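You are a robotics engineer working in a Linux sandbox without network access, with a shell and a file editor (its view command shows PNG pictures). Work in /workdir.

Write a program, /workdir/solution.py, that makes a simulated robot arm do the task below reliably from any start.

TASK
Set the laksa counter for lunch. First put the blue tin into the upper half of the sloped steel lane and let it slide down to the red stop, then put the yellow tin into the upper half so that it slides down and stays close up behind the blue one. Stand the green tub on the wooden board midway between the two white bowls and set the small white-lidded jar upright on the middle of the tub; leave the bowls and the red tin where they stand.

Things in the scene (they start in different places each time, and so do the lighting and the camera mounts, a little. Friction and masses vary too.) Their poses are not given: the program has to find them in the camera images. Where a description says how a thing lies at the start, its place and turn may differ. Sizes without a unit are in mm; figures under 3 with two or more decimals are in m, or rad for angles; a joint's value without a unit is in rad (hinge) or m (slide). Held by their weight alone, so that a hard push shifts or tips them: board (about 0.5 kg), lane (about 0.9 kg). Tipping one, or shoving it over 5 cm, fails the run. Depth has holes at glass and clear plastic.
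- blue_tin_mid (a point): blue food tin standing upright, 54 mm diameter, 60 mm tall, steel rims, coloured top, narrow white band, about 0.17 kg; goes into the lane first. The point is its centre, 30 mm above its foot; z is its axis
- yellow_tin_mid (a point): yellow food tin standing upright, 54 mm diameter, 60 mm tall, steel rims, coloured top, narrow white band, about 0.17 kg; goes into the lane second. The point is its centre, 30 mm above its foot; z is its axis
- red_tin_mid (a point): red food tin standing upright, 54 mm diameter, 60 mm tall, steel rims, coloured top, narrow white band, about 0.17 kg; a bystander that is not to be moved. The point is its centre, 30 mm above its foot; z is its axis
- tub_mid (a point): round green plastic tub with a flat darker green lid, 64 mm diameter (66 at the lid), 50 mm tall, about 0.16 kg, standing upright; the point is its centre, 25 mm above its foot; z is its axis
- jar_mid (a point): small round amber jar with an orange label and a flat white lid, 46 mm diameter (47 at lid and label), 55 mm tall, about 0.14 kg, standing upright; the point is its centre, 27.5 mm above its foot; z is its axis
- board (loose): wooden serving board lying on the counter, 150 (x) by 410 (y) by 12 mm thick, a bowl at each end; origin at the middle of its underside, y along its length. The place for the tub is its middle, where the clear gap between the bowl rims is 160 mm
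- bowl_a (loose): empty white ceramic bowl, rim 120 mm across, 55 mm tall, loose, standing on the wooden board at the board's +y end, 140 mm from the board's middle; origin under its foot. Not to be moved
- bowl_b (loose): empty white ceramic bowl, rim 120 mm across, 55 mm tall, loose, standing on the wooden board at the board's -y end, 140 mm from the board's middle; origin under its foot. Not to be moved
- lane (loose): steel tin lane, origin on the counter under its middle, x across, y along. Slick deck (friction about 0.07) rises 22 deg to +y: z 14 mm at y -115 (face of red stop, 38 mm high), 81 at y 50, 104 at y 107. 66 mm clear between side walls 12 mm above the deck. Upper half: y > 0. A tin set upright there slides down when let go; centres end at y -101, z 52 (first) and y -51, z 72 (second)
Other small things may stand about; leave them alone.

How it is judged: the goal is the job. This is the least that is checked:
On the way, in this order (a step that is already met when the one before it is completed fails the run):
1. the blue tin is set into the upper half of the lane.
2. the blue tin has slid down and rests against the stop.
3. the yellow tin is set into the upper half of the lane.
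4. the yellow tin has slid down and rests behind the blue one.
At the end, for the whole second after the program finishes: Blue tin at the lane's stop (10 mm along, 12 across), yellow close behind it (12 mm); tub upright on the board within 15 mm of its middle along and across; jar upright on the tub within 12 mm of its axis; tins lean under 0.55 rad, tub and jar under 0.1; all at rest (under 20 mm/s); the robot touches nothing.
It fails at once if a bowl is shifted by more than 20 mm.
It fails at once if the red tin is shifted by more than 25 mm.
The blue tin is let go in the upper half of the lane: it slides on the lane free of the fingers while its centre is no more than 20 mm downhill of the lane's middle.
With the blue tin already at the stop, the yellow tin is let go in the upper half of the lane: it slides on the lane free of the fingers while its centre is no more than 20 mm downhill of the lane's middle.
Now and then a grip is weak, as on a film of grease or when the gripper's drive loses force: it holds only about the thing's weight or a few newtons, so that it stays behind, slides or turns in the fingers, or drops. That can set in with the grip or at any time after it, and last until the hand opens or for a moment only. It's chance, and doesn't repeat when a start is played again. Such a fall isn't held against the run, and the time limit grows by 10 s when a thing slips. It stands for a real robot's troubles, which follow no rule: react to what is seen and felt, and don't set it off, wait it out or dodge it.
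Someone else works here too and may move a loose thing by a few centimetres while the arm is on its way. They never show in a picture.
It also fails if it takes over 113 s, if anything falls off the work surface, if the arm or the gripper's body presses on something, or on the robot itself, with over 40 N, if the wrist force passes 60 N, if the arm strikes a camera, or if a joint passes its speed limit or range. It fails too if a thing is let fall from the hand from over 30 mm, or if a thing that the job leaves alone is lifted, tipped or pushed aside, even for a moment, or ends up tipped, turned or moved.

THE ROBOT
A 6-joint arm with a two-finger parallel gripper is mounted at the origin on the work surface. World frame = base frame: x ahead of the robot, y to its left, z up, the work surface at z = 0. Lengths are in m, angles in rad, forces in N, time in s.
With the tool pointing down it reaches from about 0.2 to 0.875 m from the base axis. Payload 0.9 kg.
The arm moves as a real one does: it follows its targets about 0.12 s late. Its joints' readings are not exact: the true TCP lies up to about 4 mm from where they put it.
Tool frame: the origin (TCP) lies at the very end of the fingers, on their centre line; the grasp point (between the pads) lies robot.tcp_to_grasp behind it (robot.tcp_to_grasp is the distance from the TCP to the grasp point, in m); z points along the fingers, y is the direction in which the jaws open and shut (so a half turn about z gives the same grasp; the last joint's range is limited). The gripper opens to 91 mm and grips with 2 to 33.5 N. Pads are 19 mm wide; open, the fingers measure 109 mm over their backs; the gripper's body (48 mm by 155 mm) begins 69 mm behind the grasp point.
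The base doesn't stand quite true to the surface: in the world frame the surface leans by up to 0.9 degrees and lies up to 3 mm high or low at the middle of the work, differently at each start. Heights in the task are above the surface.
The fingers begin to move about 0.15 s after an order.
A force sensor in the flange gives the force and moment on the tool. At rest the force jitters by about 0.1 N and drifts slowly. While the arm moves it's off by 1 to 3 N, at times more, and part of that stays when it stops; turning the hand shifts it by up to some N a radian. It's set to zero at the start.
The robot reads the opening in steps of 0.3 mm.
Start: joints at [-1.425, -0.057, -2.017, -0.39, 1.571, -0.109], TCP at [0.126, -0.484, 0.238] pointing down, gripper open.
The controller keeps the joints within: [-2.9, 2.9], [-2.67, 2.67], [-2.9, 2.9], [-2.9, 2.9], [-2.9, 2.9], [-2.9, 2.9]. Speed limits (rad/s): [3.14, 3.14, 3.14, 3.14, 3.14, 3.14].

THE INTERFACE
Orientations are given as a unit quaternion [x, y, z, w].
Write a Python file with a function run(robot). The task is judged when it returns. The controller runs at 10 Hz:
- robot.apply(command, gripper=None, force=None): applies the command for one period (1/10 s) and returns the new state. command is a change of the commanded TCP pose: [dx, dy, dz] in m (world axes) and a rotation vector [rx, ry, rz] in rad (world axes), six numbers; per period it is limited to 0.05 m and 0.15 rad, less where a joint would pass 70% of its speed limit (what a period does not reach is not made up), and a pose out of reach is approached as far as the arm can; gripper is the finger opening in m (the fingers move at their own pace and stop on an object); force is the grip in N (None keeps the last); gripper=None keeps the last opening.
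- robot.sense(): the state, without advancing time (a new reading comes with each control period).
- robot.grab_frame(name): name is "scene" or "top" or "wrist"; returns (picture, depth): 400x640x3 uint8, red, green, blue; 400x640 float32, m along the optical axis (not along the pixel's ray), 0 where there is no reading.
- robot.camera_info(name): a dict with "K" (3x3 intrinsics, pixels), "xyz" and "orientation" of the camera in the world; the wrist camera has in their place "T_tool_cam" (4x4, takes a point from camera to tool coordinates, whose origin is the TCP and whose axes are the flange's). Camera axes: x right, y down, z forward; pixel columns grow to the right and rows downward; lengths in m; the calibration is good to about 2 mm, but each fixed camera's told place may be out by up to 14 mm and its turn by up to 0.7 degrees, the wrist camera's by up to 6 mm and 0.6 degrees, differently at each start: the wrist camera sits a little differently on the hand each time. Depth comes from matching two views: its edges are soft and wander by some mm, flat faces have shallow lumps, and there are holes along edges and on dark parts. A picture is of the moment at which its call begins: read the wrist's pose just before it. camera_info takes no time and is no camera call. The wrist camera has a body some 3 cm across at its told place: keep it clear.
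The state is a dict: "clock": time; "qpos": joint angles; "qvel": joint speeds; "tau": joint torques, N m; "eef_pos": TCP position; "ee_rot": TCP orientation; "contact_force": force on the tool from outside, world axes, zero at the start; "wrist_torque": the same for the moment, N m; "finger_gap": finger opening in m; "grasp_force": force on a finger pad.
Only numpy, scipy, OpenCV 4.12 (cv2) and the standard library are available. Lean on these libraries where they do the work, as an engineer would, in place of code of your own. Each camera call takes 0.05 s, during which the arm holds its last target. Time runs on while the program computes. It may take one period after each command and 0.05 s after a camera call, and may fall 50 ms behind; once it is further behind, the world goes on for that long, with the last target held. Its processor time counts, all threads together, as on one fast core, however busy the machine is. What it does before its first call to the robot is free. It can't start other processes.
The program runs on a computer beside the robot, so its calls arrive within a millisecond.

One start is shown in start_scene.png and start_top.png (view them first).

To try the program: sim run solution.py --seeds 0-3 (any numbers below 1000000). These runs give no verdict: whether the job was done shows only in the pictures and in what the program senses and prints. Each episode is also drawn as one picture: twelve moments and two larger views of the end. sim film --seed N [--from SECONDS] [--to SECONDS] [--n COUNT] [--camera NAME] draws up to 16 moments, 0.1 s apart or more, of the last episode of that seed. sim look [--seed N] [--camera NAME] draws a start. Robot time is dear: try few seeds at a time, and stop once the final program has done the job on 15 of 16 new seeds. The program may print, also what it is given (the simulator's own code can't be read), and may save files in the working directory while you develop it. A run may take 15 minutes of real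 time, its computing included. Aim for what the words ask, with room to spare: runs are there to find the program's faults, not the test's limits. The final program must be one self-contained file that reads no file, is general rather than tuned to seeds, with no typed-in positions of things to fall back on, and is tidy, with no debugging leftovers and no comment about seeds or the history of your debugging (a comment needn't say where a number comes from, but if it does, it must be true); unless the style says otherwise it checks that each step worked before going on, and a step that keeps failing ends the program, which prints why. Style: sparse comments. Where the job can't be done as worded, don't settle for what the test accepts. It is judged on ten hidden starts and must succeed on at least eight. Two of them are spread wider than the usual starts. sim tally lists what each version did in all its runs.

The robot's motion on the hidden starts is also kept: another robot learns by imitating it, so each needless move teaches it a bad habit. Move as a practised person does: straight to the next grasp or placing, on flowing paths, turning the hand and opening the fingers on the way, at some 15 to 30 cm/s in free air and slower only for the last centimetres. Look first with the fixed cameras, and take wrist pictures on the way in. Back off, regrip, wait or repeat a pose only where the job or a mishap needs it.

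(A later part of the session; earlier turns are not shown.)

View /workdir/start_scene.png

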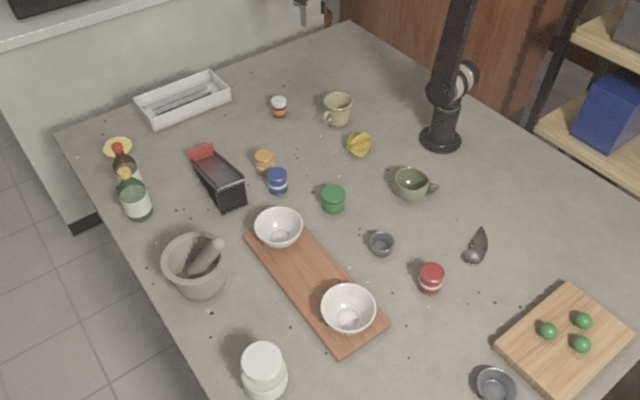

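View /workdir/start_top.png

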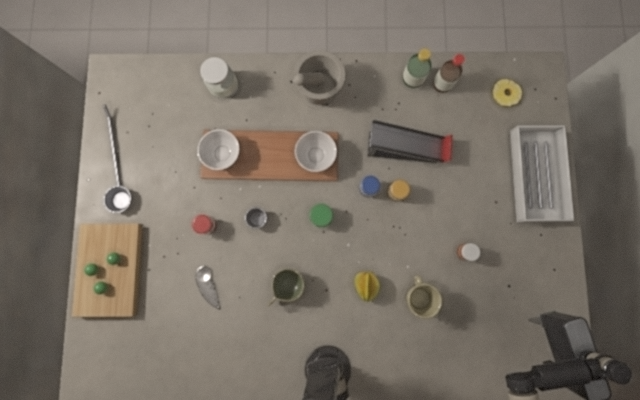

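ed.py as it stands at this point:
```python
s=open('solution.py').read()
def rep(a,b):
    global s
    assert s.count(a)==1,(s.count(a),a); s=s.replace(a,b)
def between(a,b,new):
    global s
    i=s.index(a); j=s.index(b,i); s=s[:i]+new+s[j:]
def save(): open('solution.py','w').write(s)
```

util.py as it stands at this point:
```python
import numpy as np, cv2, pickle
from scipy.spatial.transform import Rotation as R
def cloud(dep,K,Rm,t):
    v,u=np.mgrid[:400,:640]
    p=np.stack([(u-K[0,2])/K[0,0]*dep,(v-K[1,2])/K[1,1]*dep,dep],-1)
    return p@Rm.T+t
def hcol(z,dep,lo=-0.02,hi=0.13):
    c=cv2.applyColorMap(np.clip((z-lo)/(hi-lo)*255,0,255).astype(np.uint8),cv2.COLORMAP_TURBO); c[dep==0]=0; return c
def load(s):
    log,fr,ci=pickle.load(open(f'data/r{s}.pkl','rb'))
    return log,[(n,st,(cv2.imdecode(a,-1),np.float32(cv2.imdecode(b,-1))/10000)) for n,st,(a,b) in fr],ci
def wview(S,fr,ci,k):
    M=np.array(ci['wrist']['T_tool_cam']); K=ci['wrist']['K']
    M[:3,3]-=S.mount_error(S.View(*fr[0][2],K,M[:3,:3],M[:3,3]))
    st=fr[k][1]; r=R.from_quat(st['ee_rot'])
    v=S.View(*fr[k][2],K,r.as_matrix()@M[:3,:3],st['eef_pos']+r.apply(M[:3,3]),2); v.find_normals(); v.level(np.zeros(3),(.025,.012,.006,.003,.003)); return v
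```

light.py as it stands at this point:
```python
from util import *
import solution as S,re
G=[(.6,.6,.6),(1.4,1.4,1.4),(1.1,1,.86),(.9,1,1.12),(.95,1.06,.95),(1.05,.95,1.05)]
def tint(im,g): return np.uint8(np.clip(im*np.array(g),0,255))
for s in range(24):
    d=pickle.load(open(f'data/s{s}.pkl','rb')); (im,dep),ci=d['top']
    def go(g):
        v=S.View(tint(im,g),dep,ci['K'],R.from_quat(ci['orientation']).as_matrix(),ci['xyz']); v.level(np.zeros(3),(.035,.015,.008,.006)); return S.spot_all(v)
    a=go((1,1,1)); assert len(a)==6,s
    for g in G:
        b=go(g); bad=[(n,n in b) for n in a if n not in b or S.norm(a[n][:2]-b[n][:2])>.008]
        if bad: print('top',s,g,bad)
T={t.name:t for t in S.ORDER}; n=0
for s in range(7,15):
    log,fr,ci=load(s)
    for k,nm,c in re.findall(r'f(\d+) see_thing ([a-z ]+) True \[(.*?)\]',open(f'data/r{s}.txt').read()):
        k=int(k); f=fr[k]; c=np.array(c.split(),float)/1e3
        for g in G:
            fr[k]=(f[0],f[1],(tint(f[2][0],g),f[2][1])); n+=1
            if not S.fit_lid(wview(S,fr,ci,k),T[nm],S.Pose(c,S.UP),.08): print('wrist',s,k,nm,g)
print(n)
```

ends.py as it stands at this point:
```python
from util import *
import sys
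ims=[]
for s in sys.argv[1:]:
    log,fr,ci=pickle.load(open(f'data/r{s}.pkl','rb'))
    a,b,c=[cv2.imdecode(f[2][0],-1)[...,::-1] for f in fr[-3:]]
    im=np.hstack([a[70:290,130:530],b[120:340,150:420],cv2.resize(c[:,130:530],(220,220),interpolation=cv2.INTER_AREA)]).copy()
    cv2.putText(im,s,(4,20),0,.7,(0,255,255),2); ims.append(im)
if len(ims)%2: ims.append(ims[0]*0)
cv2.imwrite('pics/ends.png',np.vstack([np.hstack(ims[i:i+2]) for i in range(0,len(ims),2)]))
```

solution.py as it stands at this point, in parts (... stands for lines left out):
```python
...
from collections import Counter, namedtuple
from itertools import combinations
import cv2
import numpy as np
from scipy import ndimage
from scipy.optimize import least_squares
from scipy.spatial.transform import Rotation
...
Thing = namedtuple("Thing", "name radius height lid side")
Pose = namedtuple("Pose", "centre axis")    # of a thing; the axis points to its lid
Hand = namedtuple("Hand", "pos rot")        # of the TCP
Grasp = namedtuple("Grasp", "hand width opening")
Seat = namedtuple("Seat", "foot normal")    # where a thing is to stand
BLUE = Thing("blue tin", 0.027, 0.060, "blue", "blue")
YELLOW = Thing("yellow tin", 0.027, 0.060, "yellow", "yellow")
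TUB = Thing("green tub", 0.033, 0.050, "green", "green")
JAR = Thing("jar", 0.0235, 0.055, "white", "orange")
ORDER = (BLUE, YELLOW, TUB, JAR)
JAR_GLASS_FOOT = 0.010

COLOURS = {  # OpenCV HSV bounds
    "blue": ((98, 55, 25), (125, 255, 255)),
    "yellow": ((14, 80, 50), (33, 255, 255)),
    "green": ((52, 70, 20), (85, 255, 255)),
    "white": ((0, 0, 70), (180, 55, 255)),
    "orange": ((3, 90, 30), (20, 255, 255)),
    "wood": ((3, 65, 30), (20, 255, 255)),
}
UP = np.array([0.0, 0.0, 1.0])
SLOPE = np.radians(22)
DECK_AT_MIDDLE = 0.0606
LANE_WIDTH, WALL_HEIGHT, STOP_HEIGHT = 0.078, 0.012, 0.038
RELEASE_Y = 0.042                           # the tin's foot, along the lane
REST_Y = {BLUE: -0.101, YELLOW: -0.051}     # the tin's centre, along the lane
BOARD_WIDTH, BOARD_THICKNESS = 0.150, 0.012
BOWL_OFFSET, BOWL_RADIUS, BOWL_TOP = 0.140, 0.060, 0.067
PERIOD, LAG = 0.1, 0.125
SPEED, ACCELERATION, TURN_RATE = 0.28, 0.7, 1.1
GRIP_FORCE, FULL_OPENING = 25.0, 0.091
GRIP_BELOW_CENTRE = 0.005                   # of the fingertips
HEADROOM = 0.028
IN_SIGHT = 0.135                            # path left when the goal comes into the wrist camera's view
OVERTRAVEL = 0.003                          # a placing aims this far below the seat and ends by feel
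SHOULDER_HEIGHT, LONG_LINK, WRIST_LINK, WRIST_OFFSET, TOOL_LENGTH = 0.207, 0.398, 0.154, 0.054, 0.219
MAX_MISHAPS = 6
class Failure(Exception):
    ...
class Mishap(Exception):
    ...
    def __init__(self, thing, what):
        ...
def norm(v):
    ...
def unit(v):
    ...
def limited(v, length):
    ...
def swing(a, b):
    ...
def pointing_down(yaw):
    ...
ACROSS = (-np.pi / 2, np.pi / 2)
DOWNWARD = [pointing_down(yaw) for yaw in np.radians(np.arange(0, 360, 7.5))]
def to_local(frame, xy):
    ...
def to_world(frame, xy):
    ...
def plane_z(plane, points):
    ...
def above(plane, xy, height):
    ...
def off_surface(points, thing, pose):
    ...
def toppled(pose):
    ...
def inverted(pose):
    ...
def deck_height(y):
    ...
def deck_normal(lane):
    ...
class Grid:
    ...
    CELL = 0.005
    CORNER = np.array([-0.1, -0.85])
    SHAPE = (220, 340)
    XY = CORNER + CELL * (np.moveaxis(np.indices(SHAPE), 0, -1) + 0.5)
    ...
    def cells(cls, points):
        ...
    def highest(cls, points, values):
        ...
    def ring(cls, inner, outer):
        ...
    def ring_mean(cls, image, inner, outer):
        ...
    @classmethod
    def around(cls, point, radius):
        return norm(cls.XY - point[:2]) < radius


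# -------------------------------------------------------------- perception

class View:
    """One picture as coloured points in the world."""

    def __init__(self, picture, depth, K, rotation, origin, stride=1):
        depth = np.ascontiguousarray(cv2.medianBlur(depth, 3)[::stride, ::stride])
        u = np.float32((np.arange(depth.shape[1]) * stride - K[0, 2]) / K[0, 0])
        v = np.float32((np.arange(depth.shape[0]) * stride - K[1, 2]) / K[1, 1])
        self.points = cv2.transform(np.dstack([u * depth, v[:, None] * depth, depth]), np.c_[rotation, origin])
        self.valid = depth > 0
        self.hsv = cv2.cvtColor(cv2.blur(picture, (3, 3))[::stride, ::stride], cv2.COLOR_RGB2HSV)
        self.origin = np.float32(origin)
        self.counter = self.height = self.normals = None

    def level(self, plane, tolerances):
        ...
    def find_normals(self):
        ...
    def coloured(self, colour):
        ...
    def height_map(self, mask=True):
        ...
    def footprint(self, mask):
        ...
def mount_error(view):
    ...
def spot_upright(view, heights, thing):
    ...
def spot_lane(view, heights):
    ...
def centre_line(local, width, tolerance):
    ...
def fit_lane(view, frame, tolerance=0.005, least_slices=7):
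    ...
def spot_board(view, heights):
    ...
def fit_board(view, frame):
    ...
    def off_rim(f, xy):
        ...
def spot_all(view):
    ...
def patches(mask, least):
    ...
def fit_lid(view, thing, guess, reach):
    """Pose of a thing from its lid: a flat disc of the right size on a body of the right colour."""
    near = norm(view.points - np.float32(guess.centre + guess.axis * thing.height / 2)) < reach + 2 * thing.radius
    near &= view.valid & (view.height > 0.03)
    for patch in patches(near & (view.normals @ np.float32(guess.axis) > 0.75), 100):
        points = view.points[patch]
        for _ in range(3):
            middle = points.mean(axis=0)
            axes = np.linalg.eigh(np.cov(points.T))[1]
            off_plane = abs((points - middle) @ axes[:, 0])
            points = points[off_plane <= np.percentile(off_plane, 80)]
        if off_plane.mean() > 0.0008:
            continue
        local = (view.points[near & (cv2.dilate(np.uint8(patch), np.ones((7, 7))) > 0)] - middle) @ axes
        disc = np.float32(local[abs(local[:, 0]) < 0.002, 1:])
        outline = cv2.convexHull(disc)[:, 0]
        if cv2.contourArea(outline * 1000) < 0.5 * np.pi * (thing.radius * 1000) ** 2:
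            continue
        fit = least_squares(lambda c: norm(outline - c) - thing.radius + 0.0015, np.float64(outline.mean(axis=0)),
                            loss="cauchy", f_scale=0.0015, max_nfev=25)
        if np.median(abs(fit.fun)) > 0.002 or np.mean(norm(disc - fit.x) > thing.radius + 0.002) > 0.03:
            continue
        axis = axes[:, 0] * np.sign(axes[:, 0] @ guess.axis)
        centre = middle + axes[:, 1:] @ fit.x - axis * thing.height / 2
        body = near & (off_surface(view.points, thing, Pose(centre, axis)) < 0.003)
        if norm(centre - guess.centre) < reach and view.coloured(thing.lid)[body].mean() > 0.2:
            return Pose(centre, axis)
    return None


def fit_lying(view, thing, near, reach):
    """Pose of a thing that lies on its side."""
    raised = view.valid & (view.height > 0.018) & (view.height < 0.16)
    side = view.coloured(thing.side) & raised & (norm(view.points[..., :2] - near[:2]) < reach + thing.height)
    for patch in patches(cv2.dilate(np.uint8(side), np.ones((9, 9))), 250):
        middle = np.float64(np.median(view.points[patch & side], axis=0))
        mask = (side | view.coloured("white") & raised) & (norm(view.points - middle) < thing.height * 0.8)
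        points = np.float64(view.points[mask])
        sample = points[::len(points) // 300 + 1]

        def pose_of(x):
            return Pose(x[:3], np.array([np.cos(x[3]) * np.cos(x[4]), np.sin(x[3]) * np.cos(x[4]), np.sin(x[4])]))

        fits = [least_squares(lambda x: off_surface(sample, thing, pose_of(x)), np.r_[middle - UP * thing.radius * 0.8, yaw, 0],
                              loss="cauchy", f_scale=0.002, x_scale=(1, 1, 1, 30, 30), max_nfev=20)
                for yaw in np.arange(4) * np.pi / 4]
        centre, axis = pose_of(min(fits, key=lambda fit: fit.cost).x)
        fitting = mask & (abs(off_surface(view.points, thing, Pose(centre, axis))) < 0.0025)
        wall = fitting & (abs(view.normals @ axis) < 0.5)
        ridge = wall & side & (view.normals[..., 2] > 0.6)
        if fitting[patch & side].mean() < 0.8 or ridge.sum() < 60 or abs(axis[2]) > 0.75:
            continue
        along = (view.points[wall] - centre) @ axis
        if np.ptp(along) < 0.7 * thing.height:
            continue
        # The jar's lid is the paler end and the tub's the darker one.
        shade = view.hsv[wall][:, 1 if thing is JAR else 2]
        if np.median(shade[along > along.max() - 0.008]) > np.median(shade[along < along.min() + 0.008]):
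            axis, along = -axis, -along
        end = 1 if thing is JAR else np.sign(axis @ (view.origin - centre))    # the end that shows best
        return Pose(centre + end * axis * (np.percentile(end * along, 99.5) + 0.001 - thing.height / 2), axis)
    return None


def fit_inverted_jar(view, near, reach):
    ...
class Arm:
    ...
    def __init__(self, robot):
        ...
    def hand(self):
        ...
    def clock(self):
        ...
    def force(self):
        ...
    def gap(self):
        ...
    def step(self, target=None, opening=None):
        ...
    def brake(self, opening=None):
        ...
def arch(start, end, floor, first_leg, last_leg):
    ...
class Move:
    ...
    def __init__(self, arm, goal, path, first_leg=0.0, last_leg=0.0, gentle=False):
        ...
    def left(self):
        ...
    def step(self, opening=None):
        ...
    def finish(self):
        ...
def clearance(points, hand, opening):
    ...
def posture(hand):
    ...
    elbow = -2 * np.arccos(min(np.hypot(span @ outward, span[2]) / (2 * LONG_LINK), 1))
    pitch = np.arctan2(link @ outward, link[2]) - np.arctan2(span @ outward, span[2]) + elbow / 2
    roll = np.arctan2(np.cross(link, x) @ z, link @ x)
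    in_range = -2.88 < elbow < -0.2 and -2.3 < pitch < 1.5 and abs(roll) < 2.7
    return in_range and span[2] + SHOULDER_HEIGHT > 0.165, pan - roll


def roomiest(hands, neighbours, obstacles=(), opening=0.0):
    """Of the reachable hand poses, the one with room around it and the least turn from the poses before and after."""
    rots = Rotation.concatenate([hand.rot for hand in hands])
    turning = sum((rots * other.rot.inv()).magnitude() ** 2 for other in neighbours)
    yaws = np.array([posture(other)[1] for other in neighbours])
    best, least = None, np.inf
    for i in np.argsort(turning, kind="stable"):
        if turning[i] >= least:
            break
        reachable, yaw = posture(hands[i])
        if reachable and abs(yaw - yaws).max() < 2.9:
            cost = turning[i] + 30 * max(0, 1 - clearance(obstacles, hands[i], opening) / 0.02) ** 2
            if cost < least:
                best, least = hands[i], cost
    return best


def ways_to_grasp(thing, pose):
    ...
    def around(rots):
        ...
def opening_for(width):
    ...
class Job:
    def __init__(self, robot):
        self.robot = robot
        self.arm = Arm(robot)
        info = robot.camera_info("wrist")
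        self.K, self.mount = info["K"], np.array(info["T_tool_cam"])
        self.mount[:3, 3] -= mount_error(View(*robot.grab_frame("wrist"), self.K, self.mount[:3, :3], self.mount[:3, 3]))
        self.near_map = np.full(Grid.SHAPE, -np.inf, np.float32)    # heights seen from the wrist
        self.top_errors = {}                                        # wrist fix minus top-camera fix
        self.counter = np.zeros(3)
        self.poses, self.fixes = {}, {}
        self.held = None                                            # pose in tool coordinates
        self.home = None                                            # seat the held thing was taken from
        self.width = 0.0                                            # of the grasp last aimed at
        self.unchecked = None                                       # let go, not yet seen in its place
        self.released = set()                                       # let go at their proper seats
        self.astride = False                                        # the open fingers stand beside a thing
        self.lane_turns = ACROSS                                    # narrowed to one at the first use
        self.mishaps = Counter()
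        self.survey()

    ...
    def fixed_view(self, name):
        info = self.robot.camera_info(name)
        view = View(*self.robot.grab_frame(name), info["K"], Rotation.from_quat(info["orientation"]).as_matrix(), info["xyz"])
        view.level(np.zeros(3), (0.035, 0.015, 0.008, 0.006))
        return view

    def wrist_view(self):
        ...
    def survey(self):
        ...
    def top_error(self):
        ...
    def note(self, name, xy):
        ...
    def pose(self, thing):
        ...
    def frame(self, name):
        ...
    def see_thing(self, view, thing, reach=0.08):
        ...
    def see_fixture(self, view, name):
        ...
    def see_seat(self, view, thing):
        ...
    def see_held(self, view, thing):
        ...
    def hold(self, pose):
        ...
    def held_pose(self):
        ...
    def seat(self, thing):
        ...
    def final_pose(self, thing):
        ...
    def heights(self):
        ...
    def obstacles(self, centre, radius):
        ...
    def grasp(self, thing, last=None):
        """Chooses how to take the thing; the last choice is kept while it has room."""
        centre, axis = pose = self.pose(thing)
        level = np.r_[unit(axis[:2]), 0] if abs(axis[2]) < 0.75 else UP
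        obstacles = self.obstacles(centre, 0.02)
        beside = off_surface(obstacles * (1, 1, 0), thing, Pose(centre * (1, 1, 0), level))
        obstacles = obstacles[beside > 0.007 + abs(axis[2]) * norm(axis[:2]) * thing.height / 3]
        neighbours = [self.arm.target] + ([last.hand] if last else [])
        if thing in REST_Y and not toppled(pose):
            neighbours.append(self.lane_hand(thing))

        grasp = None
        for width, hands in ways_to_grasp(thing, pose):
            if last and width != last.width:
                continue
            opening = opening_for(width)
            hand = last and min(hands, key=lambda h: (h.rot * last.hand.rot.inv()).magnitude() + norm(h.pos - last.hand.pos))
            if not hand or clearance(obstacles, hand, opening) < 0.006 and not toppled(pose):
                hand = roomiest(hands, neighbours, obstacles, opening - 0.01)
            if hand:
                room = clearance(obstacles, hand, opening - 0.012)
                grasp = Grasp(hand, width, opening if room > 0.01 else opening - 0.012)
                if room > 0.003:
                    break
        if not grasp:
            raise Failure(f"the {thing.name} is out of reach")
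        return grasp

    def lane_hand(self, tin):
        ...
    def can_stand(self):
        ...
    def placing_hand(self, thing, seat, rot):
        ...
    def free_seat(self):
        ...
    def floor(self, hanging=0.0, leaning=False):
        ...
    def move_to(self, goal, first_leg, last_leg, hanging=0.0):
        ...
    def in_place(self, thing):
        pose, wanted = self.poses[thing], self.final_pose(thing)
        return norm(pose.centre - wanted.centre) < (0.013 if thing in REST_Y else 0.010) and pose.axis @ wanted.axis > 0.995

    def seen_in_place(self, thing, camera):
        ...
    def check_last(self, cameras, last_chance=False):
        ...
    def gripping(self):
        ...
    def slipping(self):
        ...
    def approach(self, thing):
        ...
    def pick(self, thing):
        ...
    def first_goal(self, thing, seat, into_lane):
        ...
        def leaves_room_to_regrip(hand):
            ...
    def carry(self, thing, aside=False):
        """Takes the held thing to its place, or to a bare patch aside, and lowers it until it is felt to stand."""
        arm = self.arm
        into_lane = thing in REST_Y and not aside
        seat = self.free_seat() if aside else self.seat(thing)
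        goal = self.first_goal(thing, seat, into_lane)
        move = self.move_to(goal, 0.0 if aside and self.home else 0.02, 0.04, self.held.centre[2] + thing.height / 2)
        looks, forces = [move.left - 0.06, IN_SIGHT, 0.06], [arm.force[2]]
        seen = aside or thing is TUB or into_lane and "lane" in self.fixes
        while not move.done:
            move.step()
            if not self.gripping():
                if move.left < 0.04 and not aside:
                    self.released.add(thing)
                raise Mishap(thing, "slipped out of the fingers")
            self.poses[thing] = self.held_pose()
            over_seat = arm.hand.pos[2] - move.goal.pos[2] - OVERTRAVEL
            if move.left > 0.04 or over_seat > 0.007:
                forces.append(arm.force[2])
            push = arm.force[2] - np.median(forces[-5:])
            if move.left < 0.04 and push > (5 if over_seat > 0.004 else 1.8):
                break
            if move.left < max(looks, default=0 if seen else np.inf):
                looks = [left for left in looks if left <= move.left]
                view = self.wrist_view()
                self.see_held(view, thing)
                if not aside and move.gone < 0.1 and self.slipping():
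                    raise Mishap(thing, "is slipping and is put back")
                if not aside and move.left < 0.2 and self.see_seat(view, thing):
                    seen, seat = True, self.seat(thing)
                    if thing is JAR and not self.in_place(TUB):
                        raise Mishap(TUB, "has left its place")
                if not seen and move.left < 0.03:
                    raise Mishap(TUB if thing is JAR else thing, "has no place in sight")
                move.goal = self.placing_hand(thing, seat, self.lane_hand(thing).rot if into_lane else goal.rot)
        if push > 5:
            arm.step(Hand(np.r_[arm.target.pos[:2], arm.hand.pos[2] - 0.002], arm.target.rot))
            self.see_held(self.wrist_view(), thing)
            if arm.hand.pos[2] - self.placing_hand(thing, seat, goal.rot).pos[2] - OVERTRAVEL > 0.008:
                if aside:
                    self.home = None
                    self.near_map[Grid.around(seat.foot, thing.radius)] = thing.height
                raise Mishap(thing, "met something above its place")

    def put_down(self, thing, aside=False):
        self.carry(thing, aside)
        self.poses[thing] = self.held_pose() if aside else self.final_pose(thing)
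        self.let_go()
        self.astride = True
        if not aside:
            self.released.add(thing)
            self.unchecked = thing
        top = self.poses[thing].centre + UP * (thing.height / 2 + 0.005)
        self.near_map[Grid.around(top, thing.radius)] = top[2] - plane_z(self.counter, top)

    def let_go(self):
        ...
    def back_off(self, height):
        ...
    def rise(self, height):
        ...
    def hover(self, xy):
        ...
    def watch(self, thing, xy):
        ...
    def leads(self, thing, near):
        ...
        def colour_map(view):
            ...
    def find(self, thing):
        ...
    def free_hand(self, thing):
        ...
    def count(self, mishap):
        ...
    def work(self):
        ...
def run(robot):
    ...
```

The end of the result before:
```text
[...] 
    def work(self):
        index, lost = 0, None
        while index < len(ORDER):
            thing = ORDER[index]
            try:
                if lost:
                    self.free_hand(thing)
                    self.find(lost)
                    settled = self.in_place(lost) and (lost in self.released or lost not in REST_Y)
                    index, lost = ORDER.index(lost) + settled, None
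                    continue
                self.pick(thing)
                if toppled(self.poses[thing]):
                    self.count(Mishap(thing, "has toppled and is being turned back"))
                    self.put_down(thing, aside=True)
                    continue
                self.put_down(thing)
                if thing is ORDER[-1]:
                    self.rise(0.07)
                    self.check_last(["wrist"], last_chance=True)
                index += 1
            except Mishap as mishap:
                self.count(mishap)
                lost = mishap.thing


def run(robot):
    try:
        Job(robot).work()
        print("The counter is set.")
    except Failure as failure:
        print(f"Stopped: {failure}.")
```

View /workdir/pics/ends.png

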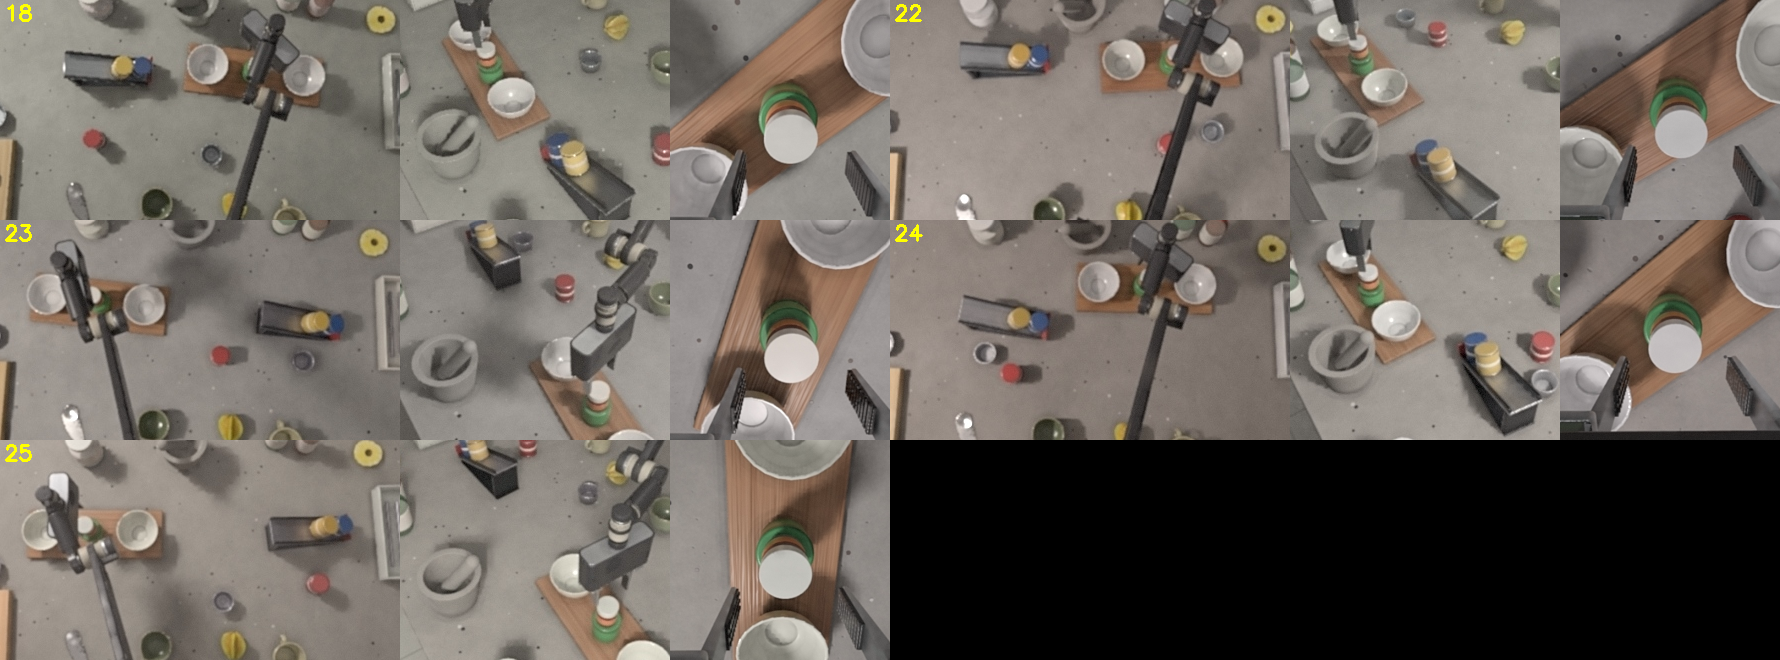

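```bash
cd /workdir; python3 - <<'E'
from ed import *
between("COLOURS = {","UP = np","""COLOURS = {  # OpenCV HSV bounds, after white balance
    "blue": ((95, 50, 25), (125, 255, 255)),
    "yellow": ((15, 55, 50), (36, 255, 255)),
    "green": ((55, 45, 20), (88, 255, 255)),
    "white": ((0, 0, 60), (180, 45, 255)),
    "orange": ((2, 80, 30), (18, 255, 255)),
    "wood": ((2, 50, 30), (20, 255, 255)),
}

""")
rep('''class View:
''','''def white_balanced(picture):
    """Makes the picture's greyer half, mostly counter, neutral."""
    sample = picture[::8, ::8].reshape(-1, 3) + 1.0
    saturation = np.ptp(sample, axis=1) / sample.max(axis=1)
    grey = np.median(sample[saturation <= np.median(saturation) + 0.05], axis=0)
    return cv2.transform(picture, np.diag(grey.mean() / grey))


class View:
''')
rep("cv2.cvtColor(cv2.blur(picture, (3, 3))[::stride, ::stride], cv2","cv2.cvtColor(white_balanced(cv2.blur(picture, (3, 3)))[::stride, ::stride], cv2")
rep('''    for patch in patches(near & (view.normals @ np.float32(guess.axis) > 0.75), 100):
''','''    facing, colour = near & (view.normals @ np.float32(guess.axis) > 0.75), view.coloured(thing.lid)
    for patch in patches(facing, 100) + patches(facing & colour, 100):
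''')
rep("view.coloured(thing.lid)[body]","colour[body]")
rep('''        self.mount[:3, 3] -= mount_error(View(*robot.grab_frame("wrist"), self.K, self.mount[:3, :3], self.mount[:3, 3]))
''','''        fingers = View(*robot.grab_frame("wrist"), self.K, self.mount[:3, :3], self.mount[:3, 3])
        self.mount[:3, 3] -= mount_error(fingers)
''')
rep('''        view = View(*self.robot.grab_frame(name), info["K"], Rotation.from_quat(info["orientation"]).as_matrix(), info["xyz"])
''','''        rotation = Rotation.from_quat(info["orientation"]).as_matrix()
        view = View(*self.robot.grab_frame(name), info["K"], rotation, info["xyz"])
''')
rep('''            hand = last and min(hands, key=lambda h: (h.rot * last.hand.rot.inv()).magnitude() + norm(h.pos - last.hand.pos))
''','''            hand = last and nearest(hands, last.hand)
''')
rep('''def roomiest(''','''def nearest(hands, other):
    return min(hands, key=lambda hand: (hand.rot * other.rot.inv()).magnitude() + norm(hand.pos - other.pos))


def roomiest(''')
rep('''        return norm(pose.centre - wanted.centre) < (0.013 if thing in REST_Y else 0.010) and pose.axis @ wanted.axis > 0.995
''','''        tolerance = 0.013 if thing in REST_Y else 0.010
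        return norm(pose.centre - wanted.centre) < tolerance and pose.axis @ wanted.axis > 0.995
''')
between("                view = self.wrist_view()\n                self.see_held","    def put_down",'''                if self.look_while_carrying(thing, move, aside):
                    seen, seat = True, self.seat(thing)
                elif not seen and move.left < 0.03:
                    raise Mishap(TUB if thing is JAR else thing, "has no place in sight")
                move.goal = self.placing_hand(thing, seat, self.lane_hand(thing).rot if into_lane else goal.rot)
        if push > 5:
            self.check_firm_contact(thing, seat, aside)

    def look_while_carrying(self, thing, move, aside):
        """Measures the thing in the fingers; says whether its place was seen too."""
        view = self.wrist_view()
        self.see_held(view, thing)
        if aside:
            return False
        if move.gone < 0.1 and self.slipping():
            raise Mishap(thing, "is slipping and is put back")
        seen = move.left < 0.2 and self.see_seat(view, thing)
        if seen and thing is JAR and not self.in_place(TUB):
            raise Mishap(TUB, "has left its place")
        return seen

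    def check_firm_contact(self, thing, seat, aside):
        """Eases off, and makes sure that it is the seat that the thing has met."""
        arm = self.arm
        arm.step(Hand(np.r_[arm.target.pos[:2], arm.hand.pos[2] - 0.002], arm.target.rot))
        self.see_held(self.wrist_view(), thing)
        if arm.hand.pos[2] - self.placing_hand(thing, seat, arm.target.rot).pos[2] - OVERTRAVEL > 0.008:
            if aside:
                self.home = None
                self.near_map[Grid.around(seat.foot, thing.radius)] = thing.height
            raise Mishap(thing, "met something above its place")

''')
rep('''                    raise Mishap(TUB if thing is JAR else thing, "has no place in sight")''','''                    raise Mishap(TUB, "is not in sight") if thing is JAR else Mishap(thing, "has no lane below it")''')
save()
E
awk 'length>120{print FILENAME": "FNR}' solution.py; python3 light.py | grep -v "\[('board', True)\]"; python3 - <<'E'
from util import *
import solution as S
log,fr,ci=load(20)
for k,t in ((5,S.YELLOW),(6,S.YELLOW),(9,S.TUB),(10,S.TUB),(13,S.JAR),(14,S.JAR)):
    p=S.fit_lying(wview(S,fr,ci,k),t,fr[k][1]['eef_pos'],.2); print(t.name,p and p.axis.round(2))
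import re
n=b=0
for s in range(3,15):
    log,fr,ci=load(s)
    for k,c in re.findall(r'f(\d+) see_fixture board True \[(.*?)\]',open(f'data/r{s}.txt').read()):
        c=np.array(c.split(),float)/1e3; f=S.fit_board(wview(S,fr,ci,int(k)),c+(.012,-.012,.03)); n+=1
        if f is None or S.norm(f[:2]-c[:2])>.004: print('board',s,k,f,c)
    g=[]
    for f in fr:
        if f[0]=='wrist':
            o=S.white_balanced(f[2][0]).reshape(-1,3).mean(0)/f[2][0].reshape(-1,3).mean(0); g.append(o[2]/o[0])
    print(s,np.round([min(g),np.median(g),max(g)],2),end='; ')
E
```

```text
solution.py: 409
744
yellow tin [ 0.95 -0.31  0.01]
yellow tin [-0.95  0.3  -0.01]
green tub [-0.78  0.62  0.  ]
green tub [-0.79  0.61  0.  ]
jar [-0.9  -0.43 -0.  ]
jar [-0.89 -0.45 -0.  ]
3 [1.06 1.08 1.09]; 4 [1.04 1.08 1.09]; 5 [1.08 1.1  1.11]; 6 [1.05 1.1  1.11]; 7 [1.05 1.06 1.07]; 8 [1.08 1.09 1.1 ]; 9 [1.05 1.07 1.08]; 10 [1.06 1.07 1.08]; 11 [1.05 1.06 1.07]; 12 [1.02 1.06 1.07]; 13 [1.09 1.1  1.11]; 14 [1.07 1.08 1.09];
```

```bash
cd /workdir; python3 - <<'E'
from ed import *
rep('''        fits = [least_squares(lambda x: off_surface(sample, thing, pose_of(x)), np.r_[middle - UP * thing.radius * 0.8, yaw, 0],
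''','''        inside = middle - UP * thing.radius * 0.8
        fits = [least_squares(lambda x: off_surface(sample, thing, pose_of(x)), np.r_[inside, yaw, 0],
''')
save()
import re,collections,ed
c=collections.Counter(re.findall(r'\w+',ed.s)); print([n for n in re.findall(r'def (\w+)',ed.s)+re.findall(r'\b[A-Z_]{3,}\b',ed.s) if c[n]<2])
E
cat > tile.py <<'E'
import re,sys,cv2,numpy as np
ims=[]
for s,p in re.findall(r'seed (\d+) drawn, picture: (\S+)',open(sys.argv[1]).read()):
    im=cv2.resize(cv2.imread(p)[675:],None,fx=.75,fy=.75,interpolation=cv2.INTER_AREA); cv2.putText(im,s,(5,45),0,.9,(0,255,255),2); ims.append(im)
cv2.imwrite('pics/ends.png',np.vstack([np.hstack(ims[i:i+2]) for i in range(0,len(ims),2)]))
E
sim run solution.py --seeds 1000-1007 --film > f1.log; grep -v -e drawn -e printed f1.log | sed 's/ (forces.*limit)//'; python3 tile.py f1.log; sim tally | tail -2
```

View /workdir/pics/ends.png

```text
['run', 'HSV', 'DIST_HUBER', 'CC_STAT_AREA']
seed 1000: ran (27.74 s, 0.14 s of it while the program computed)
  peaks: {'wrist_N': 2.69, 'joint_speed': 0.34}; upsets: ['blue_tin was moved 30 mm at 3.2 s']
    The counter is set.
seed 1001: ran (26.32 s, 0.12 s of it while the program computed)
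  peaks: {'wrist_N': 2.71, 'joint_speed': 0.44}; upsets: ['blue_tin was moved 31 mm at 2.3 s']
    The counter is set.
seed 1002: ran (31.27 s, 0.12 s of it while the program computed)
  peaks: {'wrist_N': 2.54, 'joint_speed': 0.31}
    16.4 s: the green tub is slipping and is put back
    The counter is set.
seed 1003: ran (30.43 s, 0.13 s of it while the program computed)
  peaks: {'wrist_N': 2.69, 'joint_speed': 0.38}; upsets: ['blue_tin was moved 34 mm at 1.6 s']
    The counter is set.
seed 1004: ran (28.33 s, 0.13 s of it while the program computed)
  peaks: {'wrist_N': 2.98, 'joint_speed': 0.41}; upsets: ['blue_tin was moved 32 mm at 2.7 s']
    The counter is set.
seed 1005: ran (25.62 s, 0.12 s of it while the program computed)
  peaks: {'wrist_N': 3.17, 'joint_speed': 0.32}
    The counter is set.
seed 1006: ran (32.79 s, 0.14 s of it while the program computed)
  peaks: {'wrist_N': 2.86, 'joint_speed': 0.26}; upsets: ['blue_tin was moved 27 mm at 1.8 s']
    4.0 s: the blue tin slipped out of the fingers
    The counter is set.
seed 1007: ran (25.68 s, 0.13 s of it while the program computed)
  peaks: {'wrist_N': 2.71, 'joint_speed': 0.42}; upsets: ['blue_tin was moved 19 mm at 1.2 s']
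    The counter is set.
8 run
version 13, dev.py: 5 runs, on seeds 18,22-25; peak wrist force 26 N, highest fall 91 mm, largest shift of a thing to be left alone 4 mm
version 14, solution.py as it stands: 8 runs, on seeds 1000-1007; peak wrist force 3 N, highest fall 9 mm, largest shift of a thing to be left alone 0 mm
```

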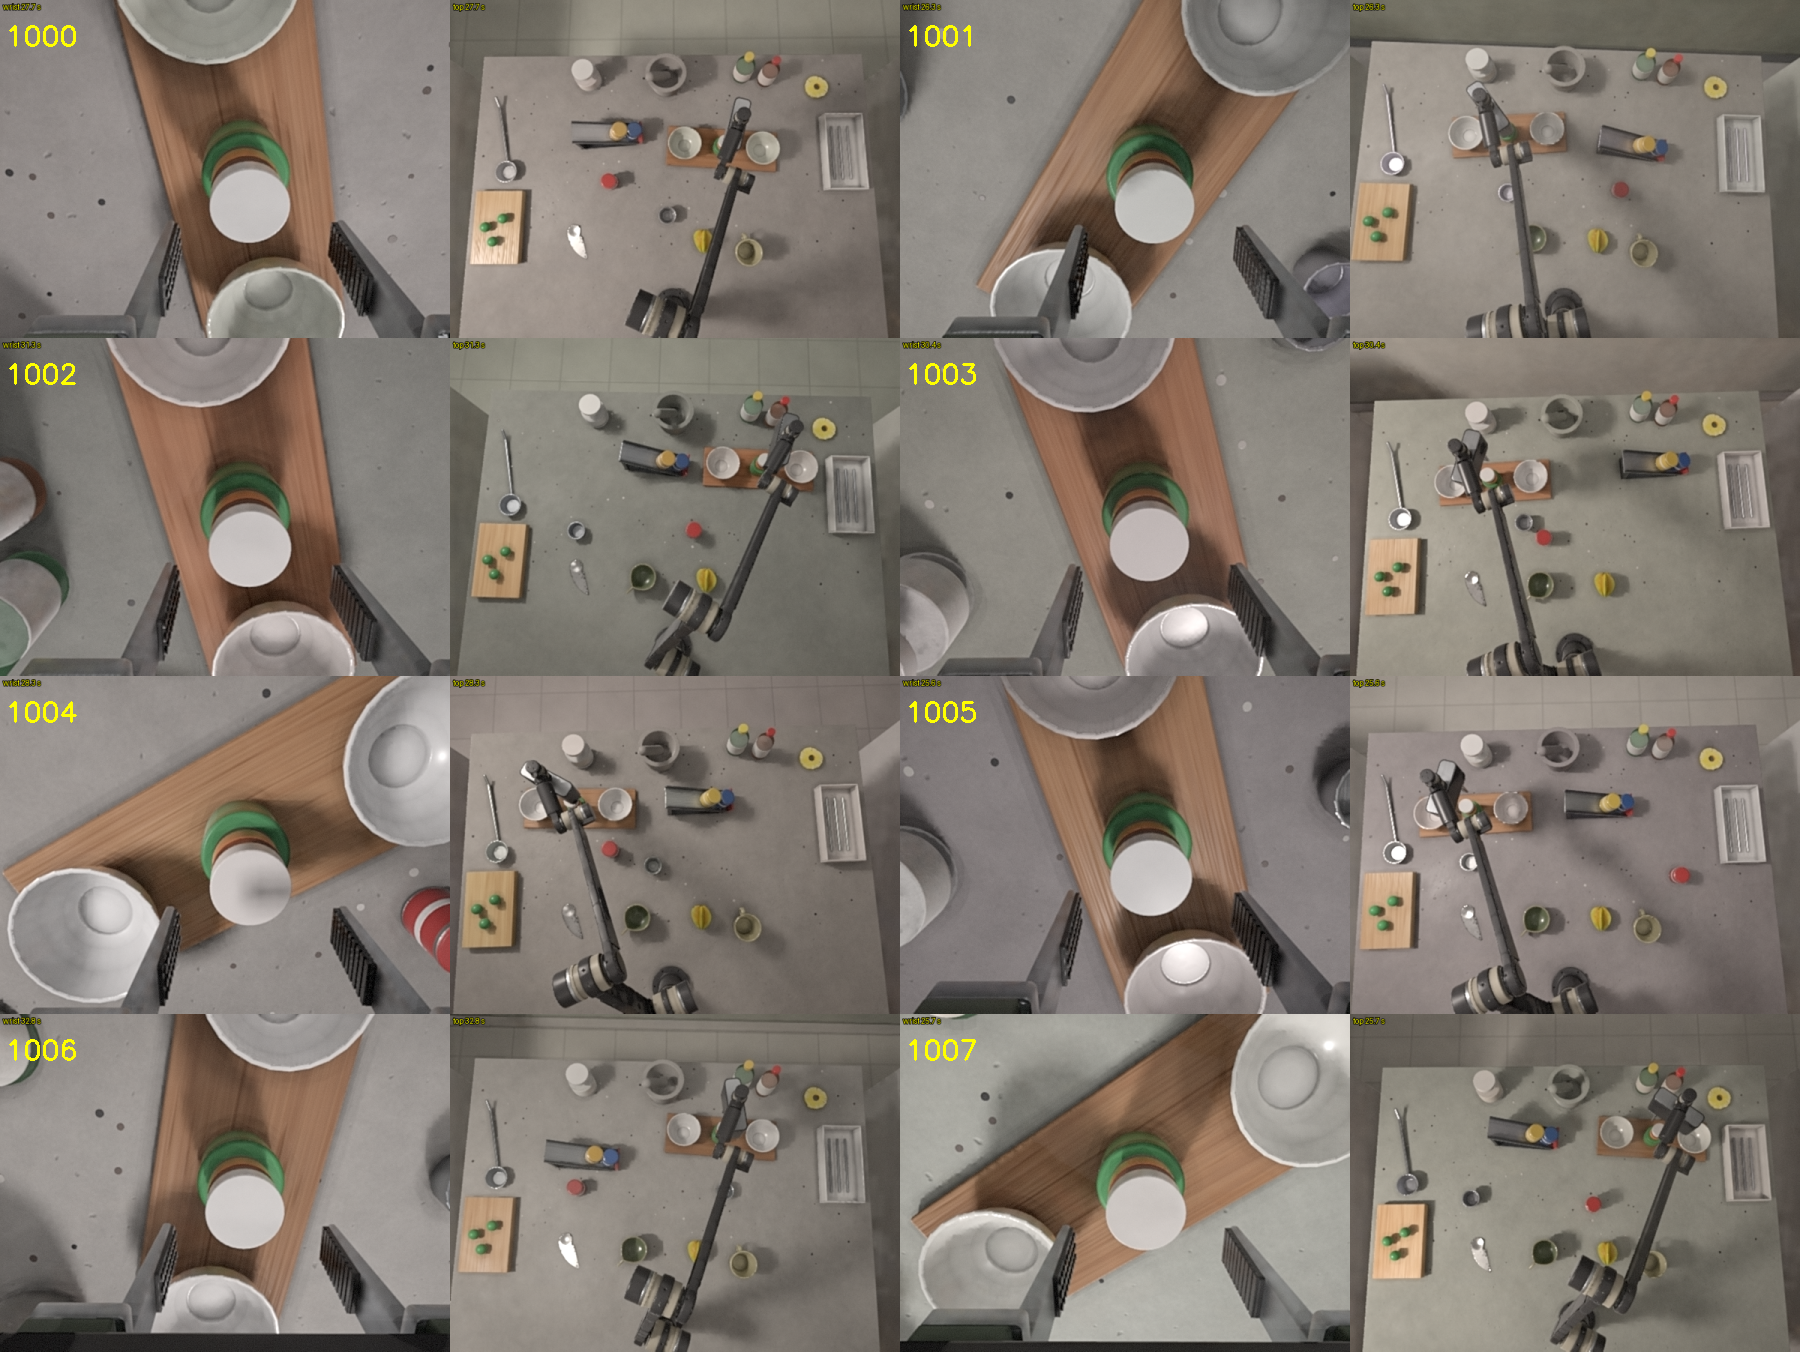

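```bash
cd /workdir; sim run solution.py --seeds 1008-1015 --film > f2.log; grep -v -e drawn -e printed f2.log | sed 's/ (forces.*limit)//'; python3 tile.py f2.log; sim tally | tail -1; cp $(sim film --seed 1005 --from 5.2 --to 8.2 --n 16 --camera scene | awk '{print $NF}') pics/d.png
```

View /workdir/pics/ends.png

View /workdir/pics/d.png

```text
seed 1008: ran (29.13 s, 0.13 s of it while the program computed)
  peaks: {'wrist_N': 3.07, 'joint_speed': 0.36}; upsets: ['blue_tin was moved 19 mm at 1.4 s']
    The counter is set.
seed 1009: ran (28.73 s, 0.13 s of it while the program computed)
  peaks: {'wrist_N': 3.27, 'joint_speed': 0.36}; upsets: ['blue_tin was moved 32 mm at 3.2 s']
    The counter is set.
seed 1010: ran (28.55 s, 0.15 s of it while the program computed)
  peaks: {'wrist_N': 3.25, 'joint_speed': 0.35}
    The counter is set.
seed 1011: ran (32.08 s, 0.13 s of it while the program computed)
  peaks: {'wrist_N': 4.4, 'joint_speed': 0.28}; upsets: ['blue_tin was moved 32 mm at 2.0 s']
    The counter is set.
seed 1012: ran (27.68 s, 0.13 s of it while the program computed)
  peaks: {'wrist_N': 4.24, 'joint_speed': 0.26}
    The counter is set.
seed 1013: ran (27.44 s, 0.14 s of it while the program computed)
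  peaks: {'wrist_N': 4.5, 'joint_speed': 0.28}; upsets: ['blue_tin was moved 30 mm at 1.9 s']
    The counter is set.
seed 1014: ran (25.98 s, 0.13 s of it while the program computed)
  peaks: {'wrist_N': 3.02, 'joint_speed': 0.28}
    The counter is set.
seed 1015: ran (26.13 s, 0.13 s of it while the program computed)
  peaks: {'wrist_N': 3.03, 'joint_speed': 0.38}; upsets: ['blue_tin was moved 29 mm at 1.1 s']
    The counter is set.
8 run
version 14, solution.py as it stands: 16 runs, on seeds 1000-1015; peak wrist force 4 N, highest fall 9 mm, largest shift of a thing to be left alone 0 mm
```

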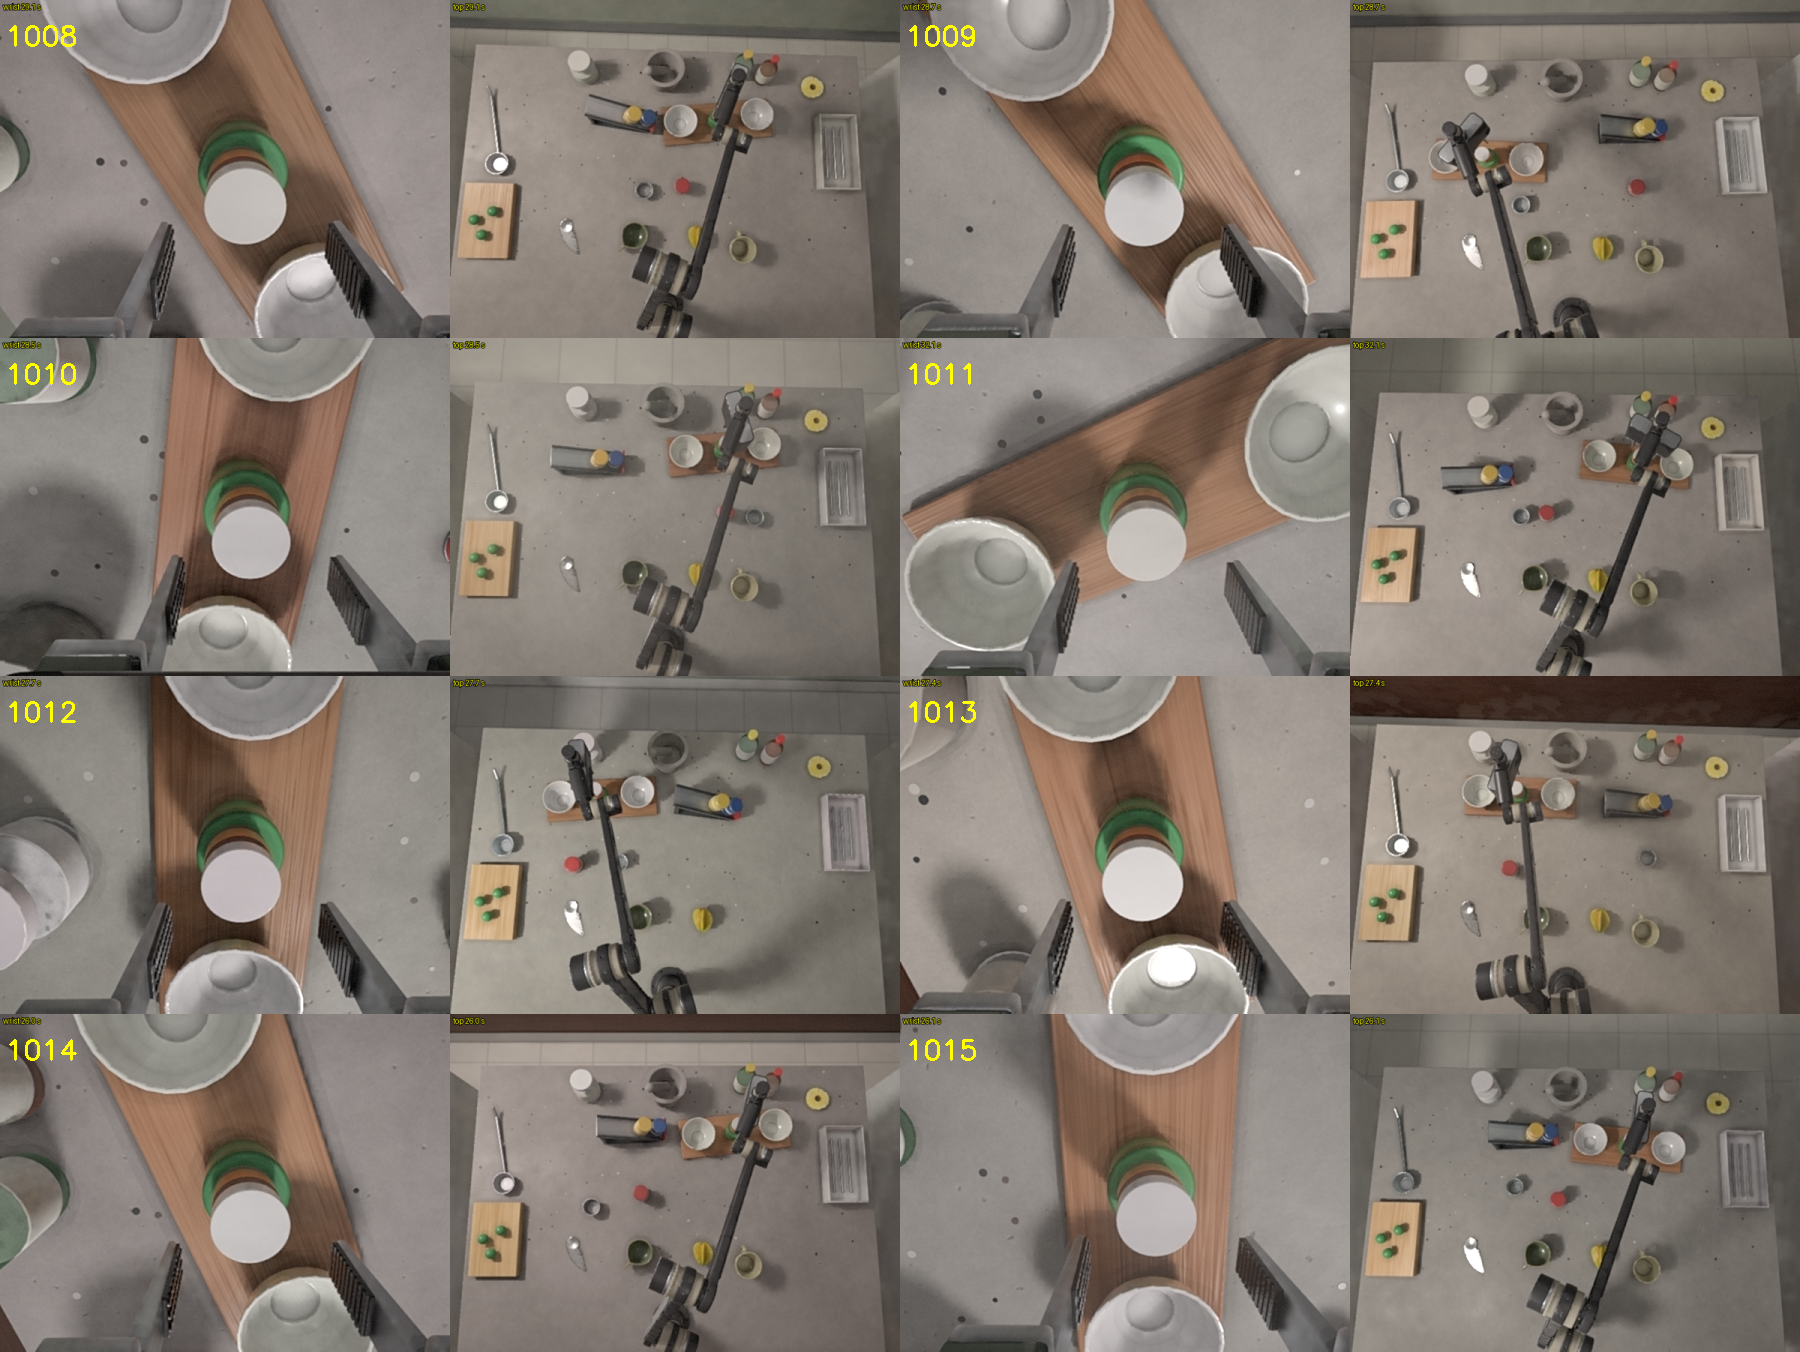

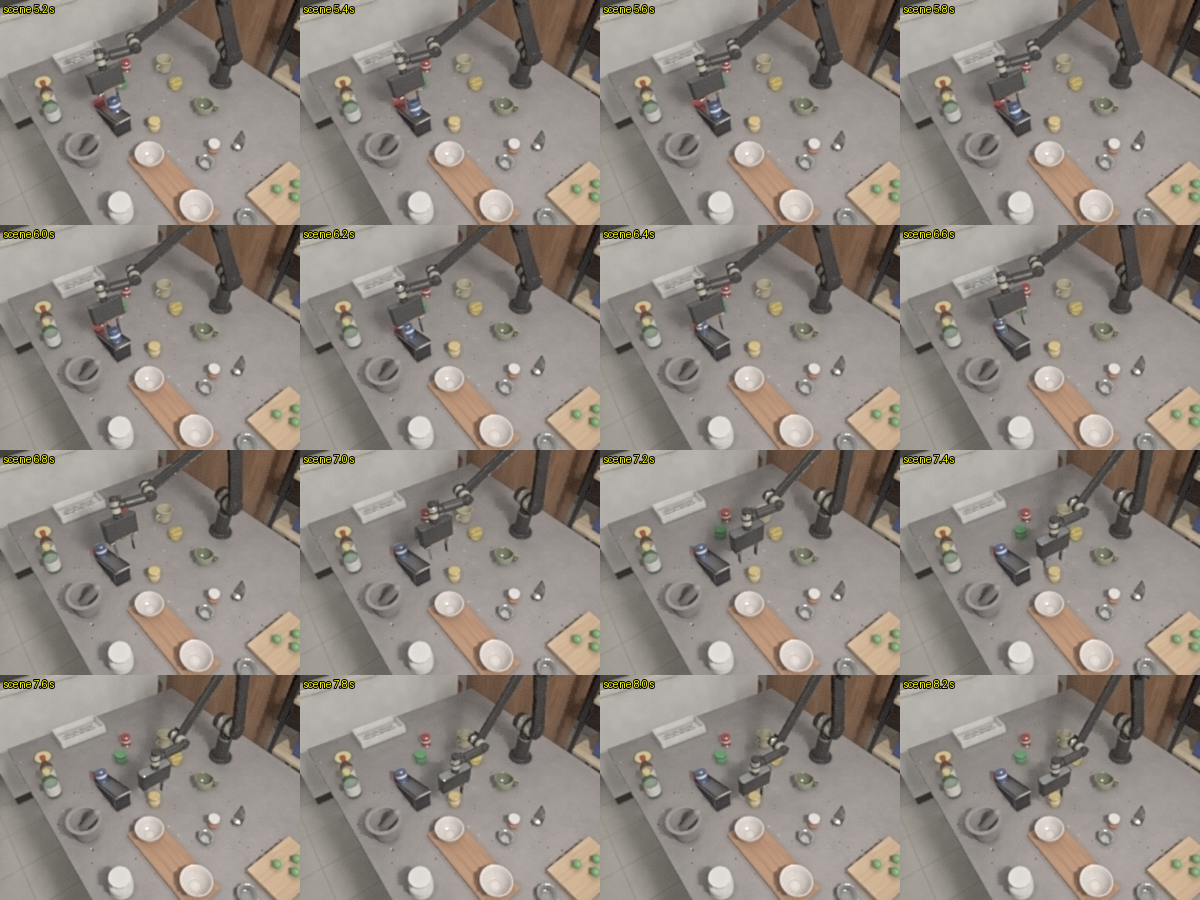

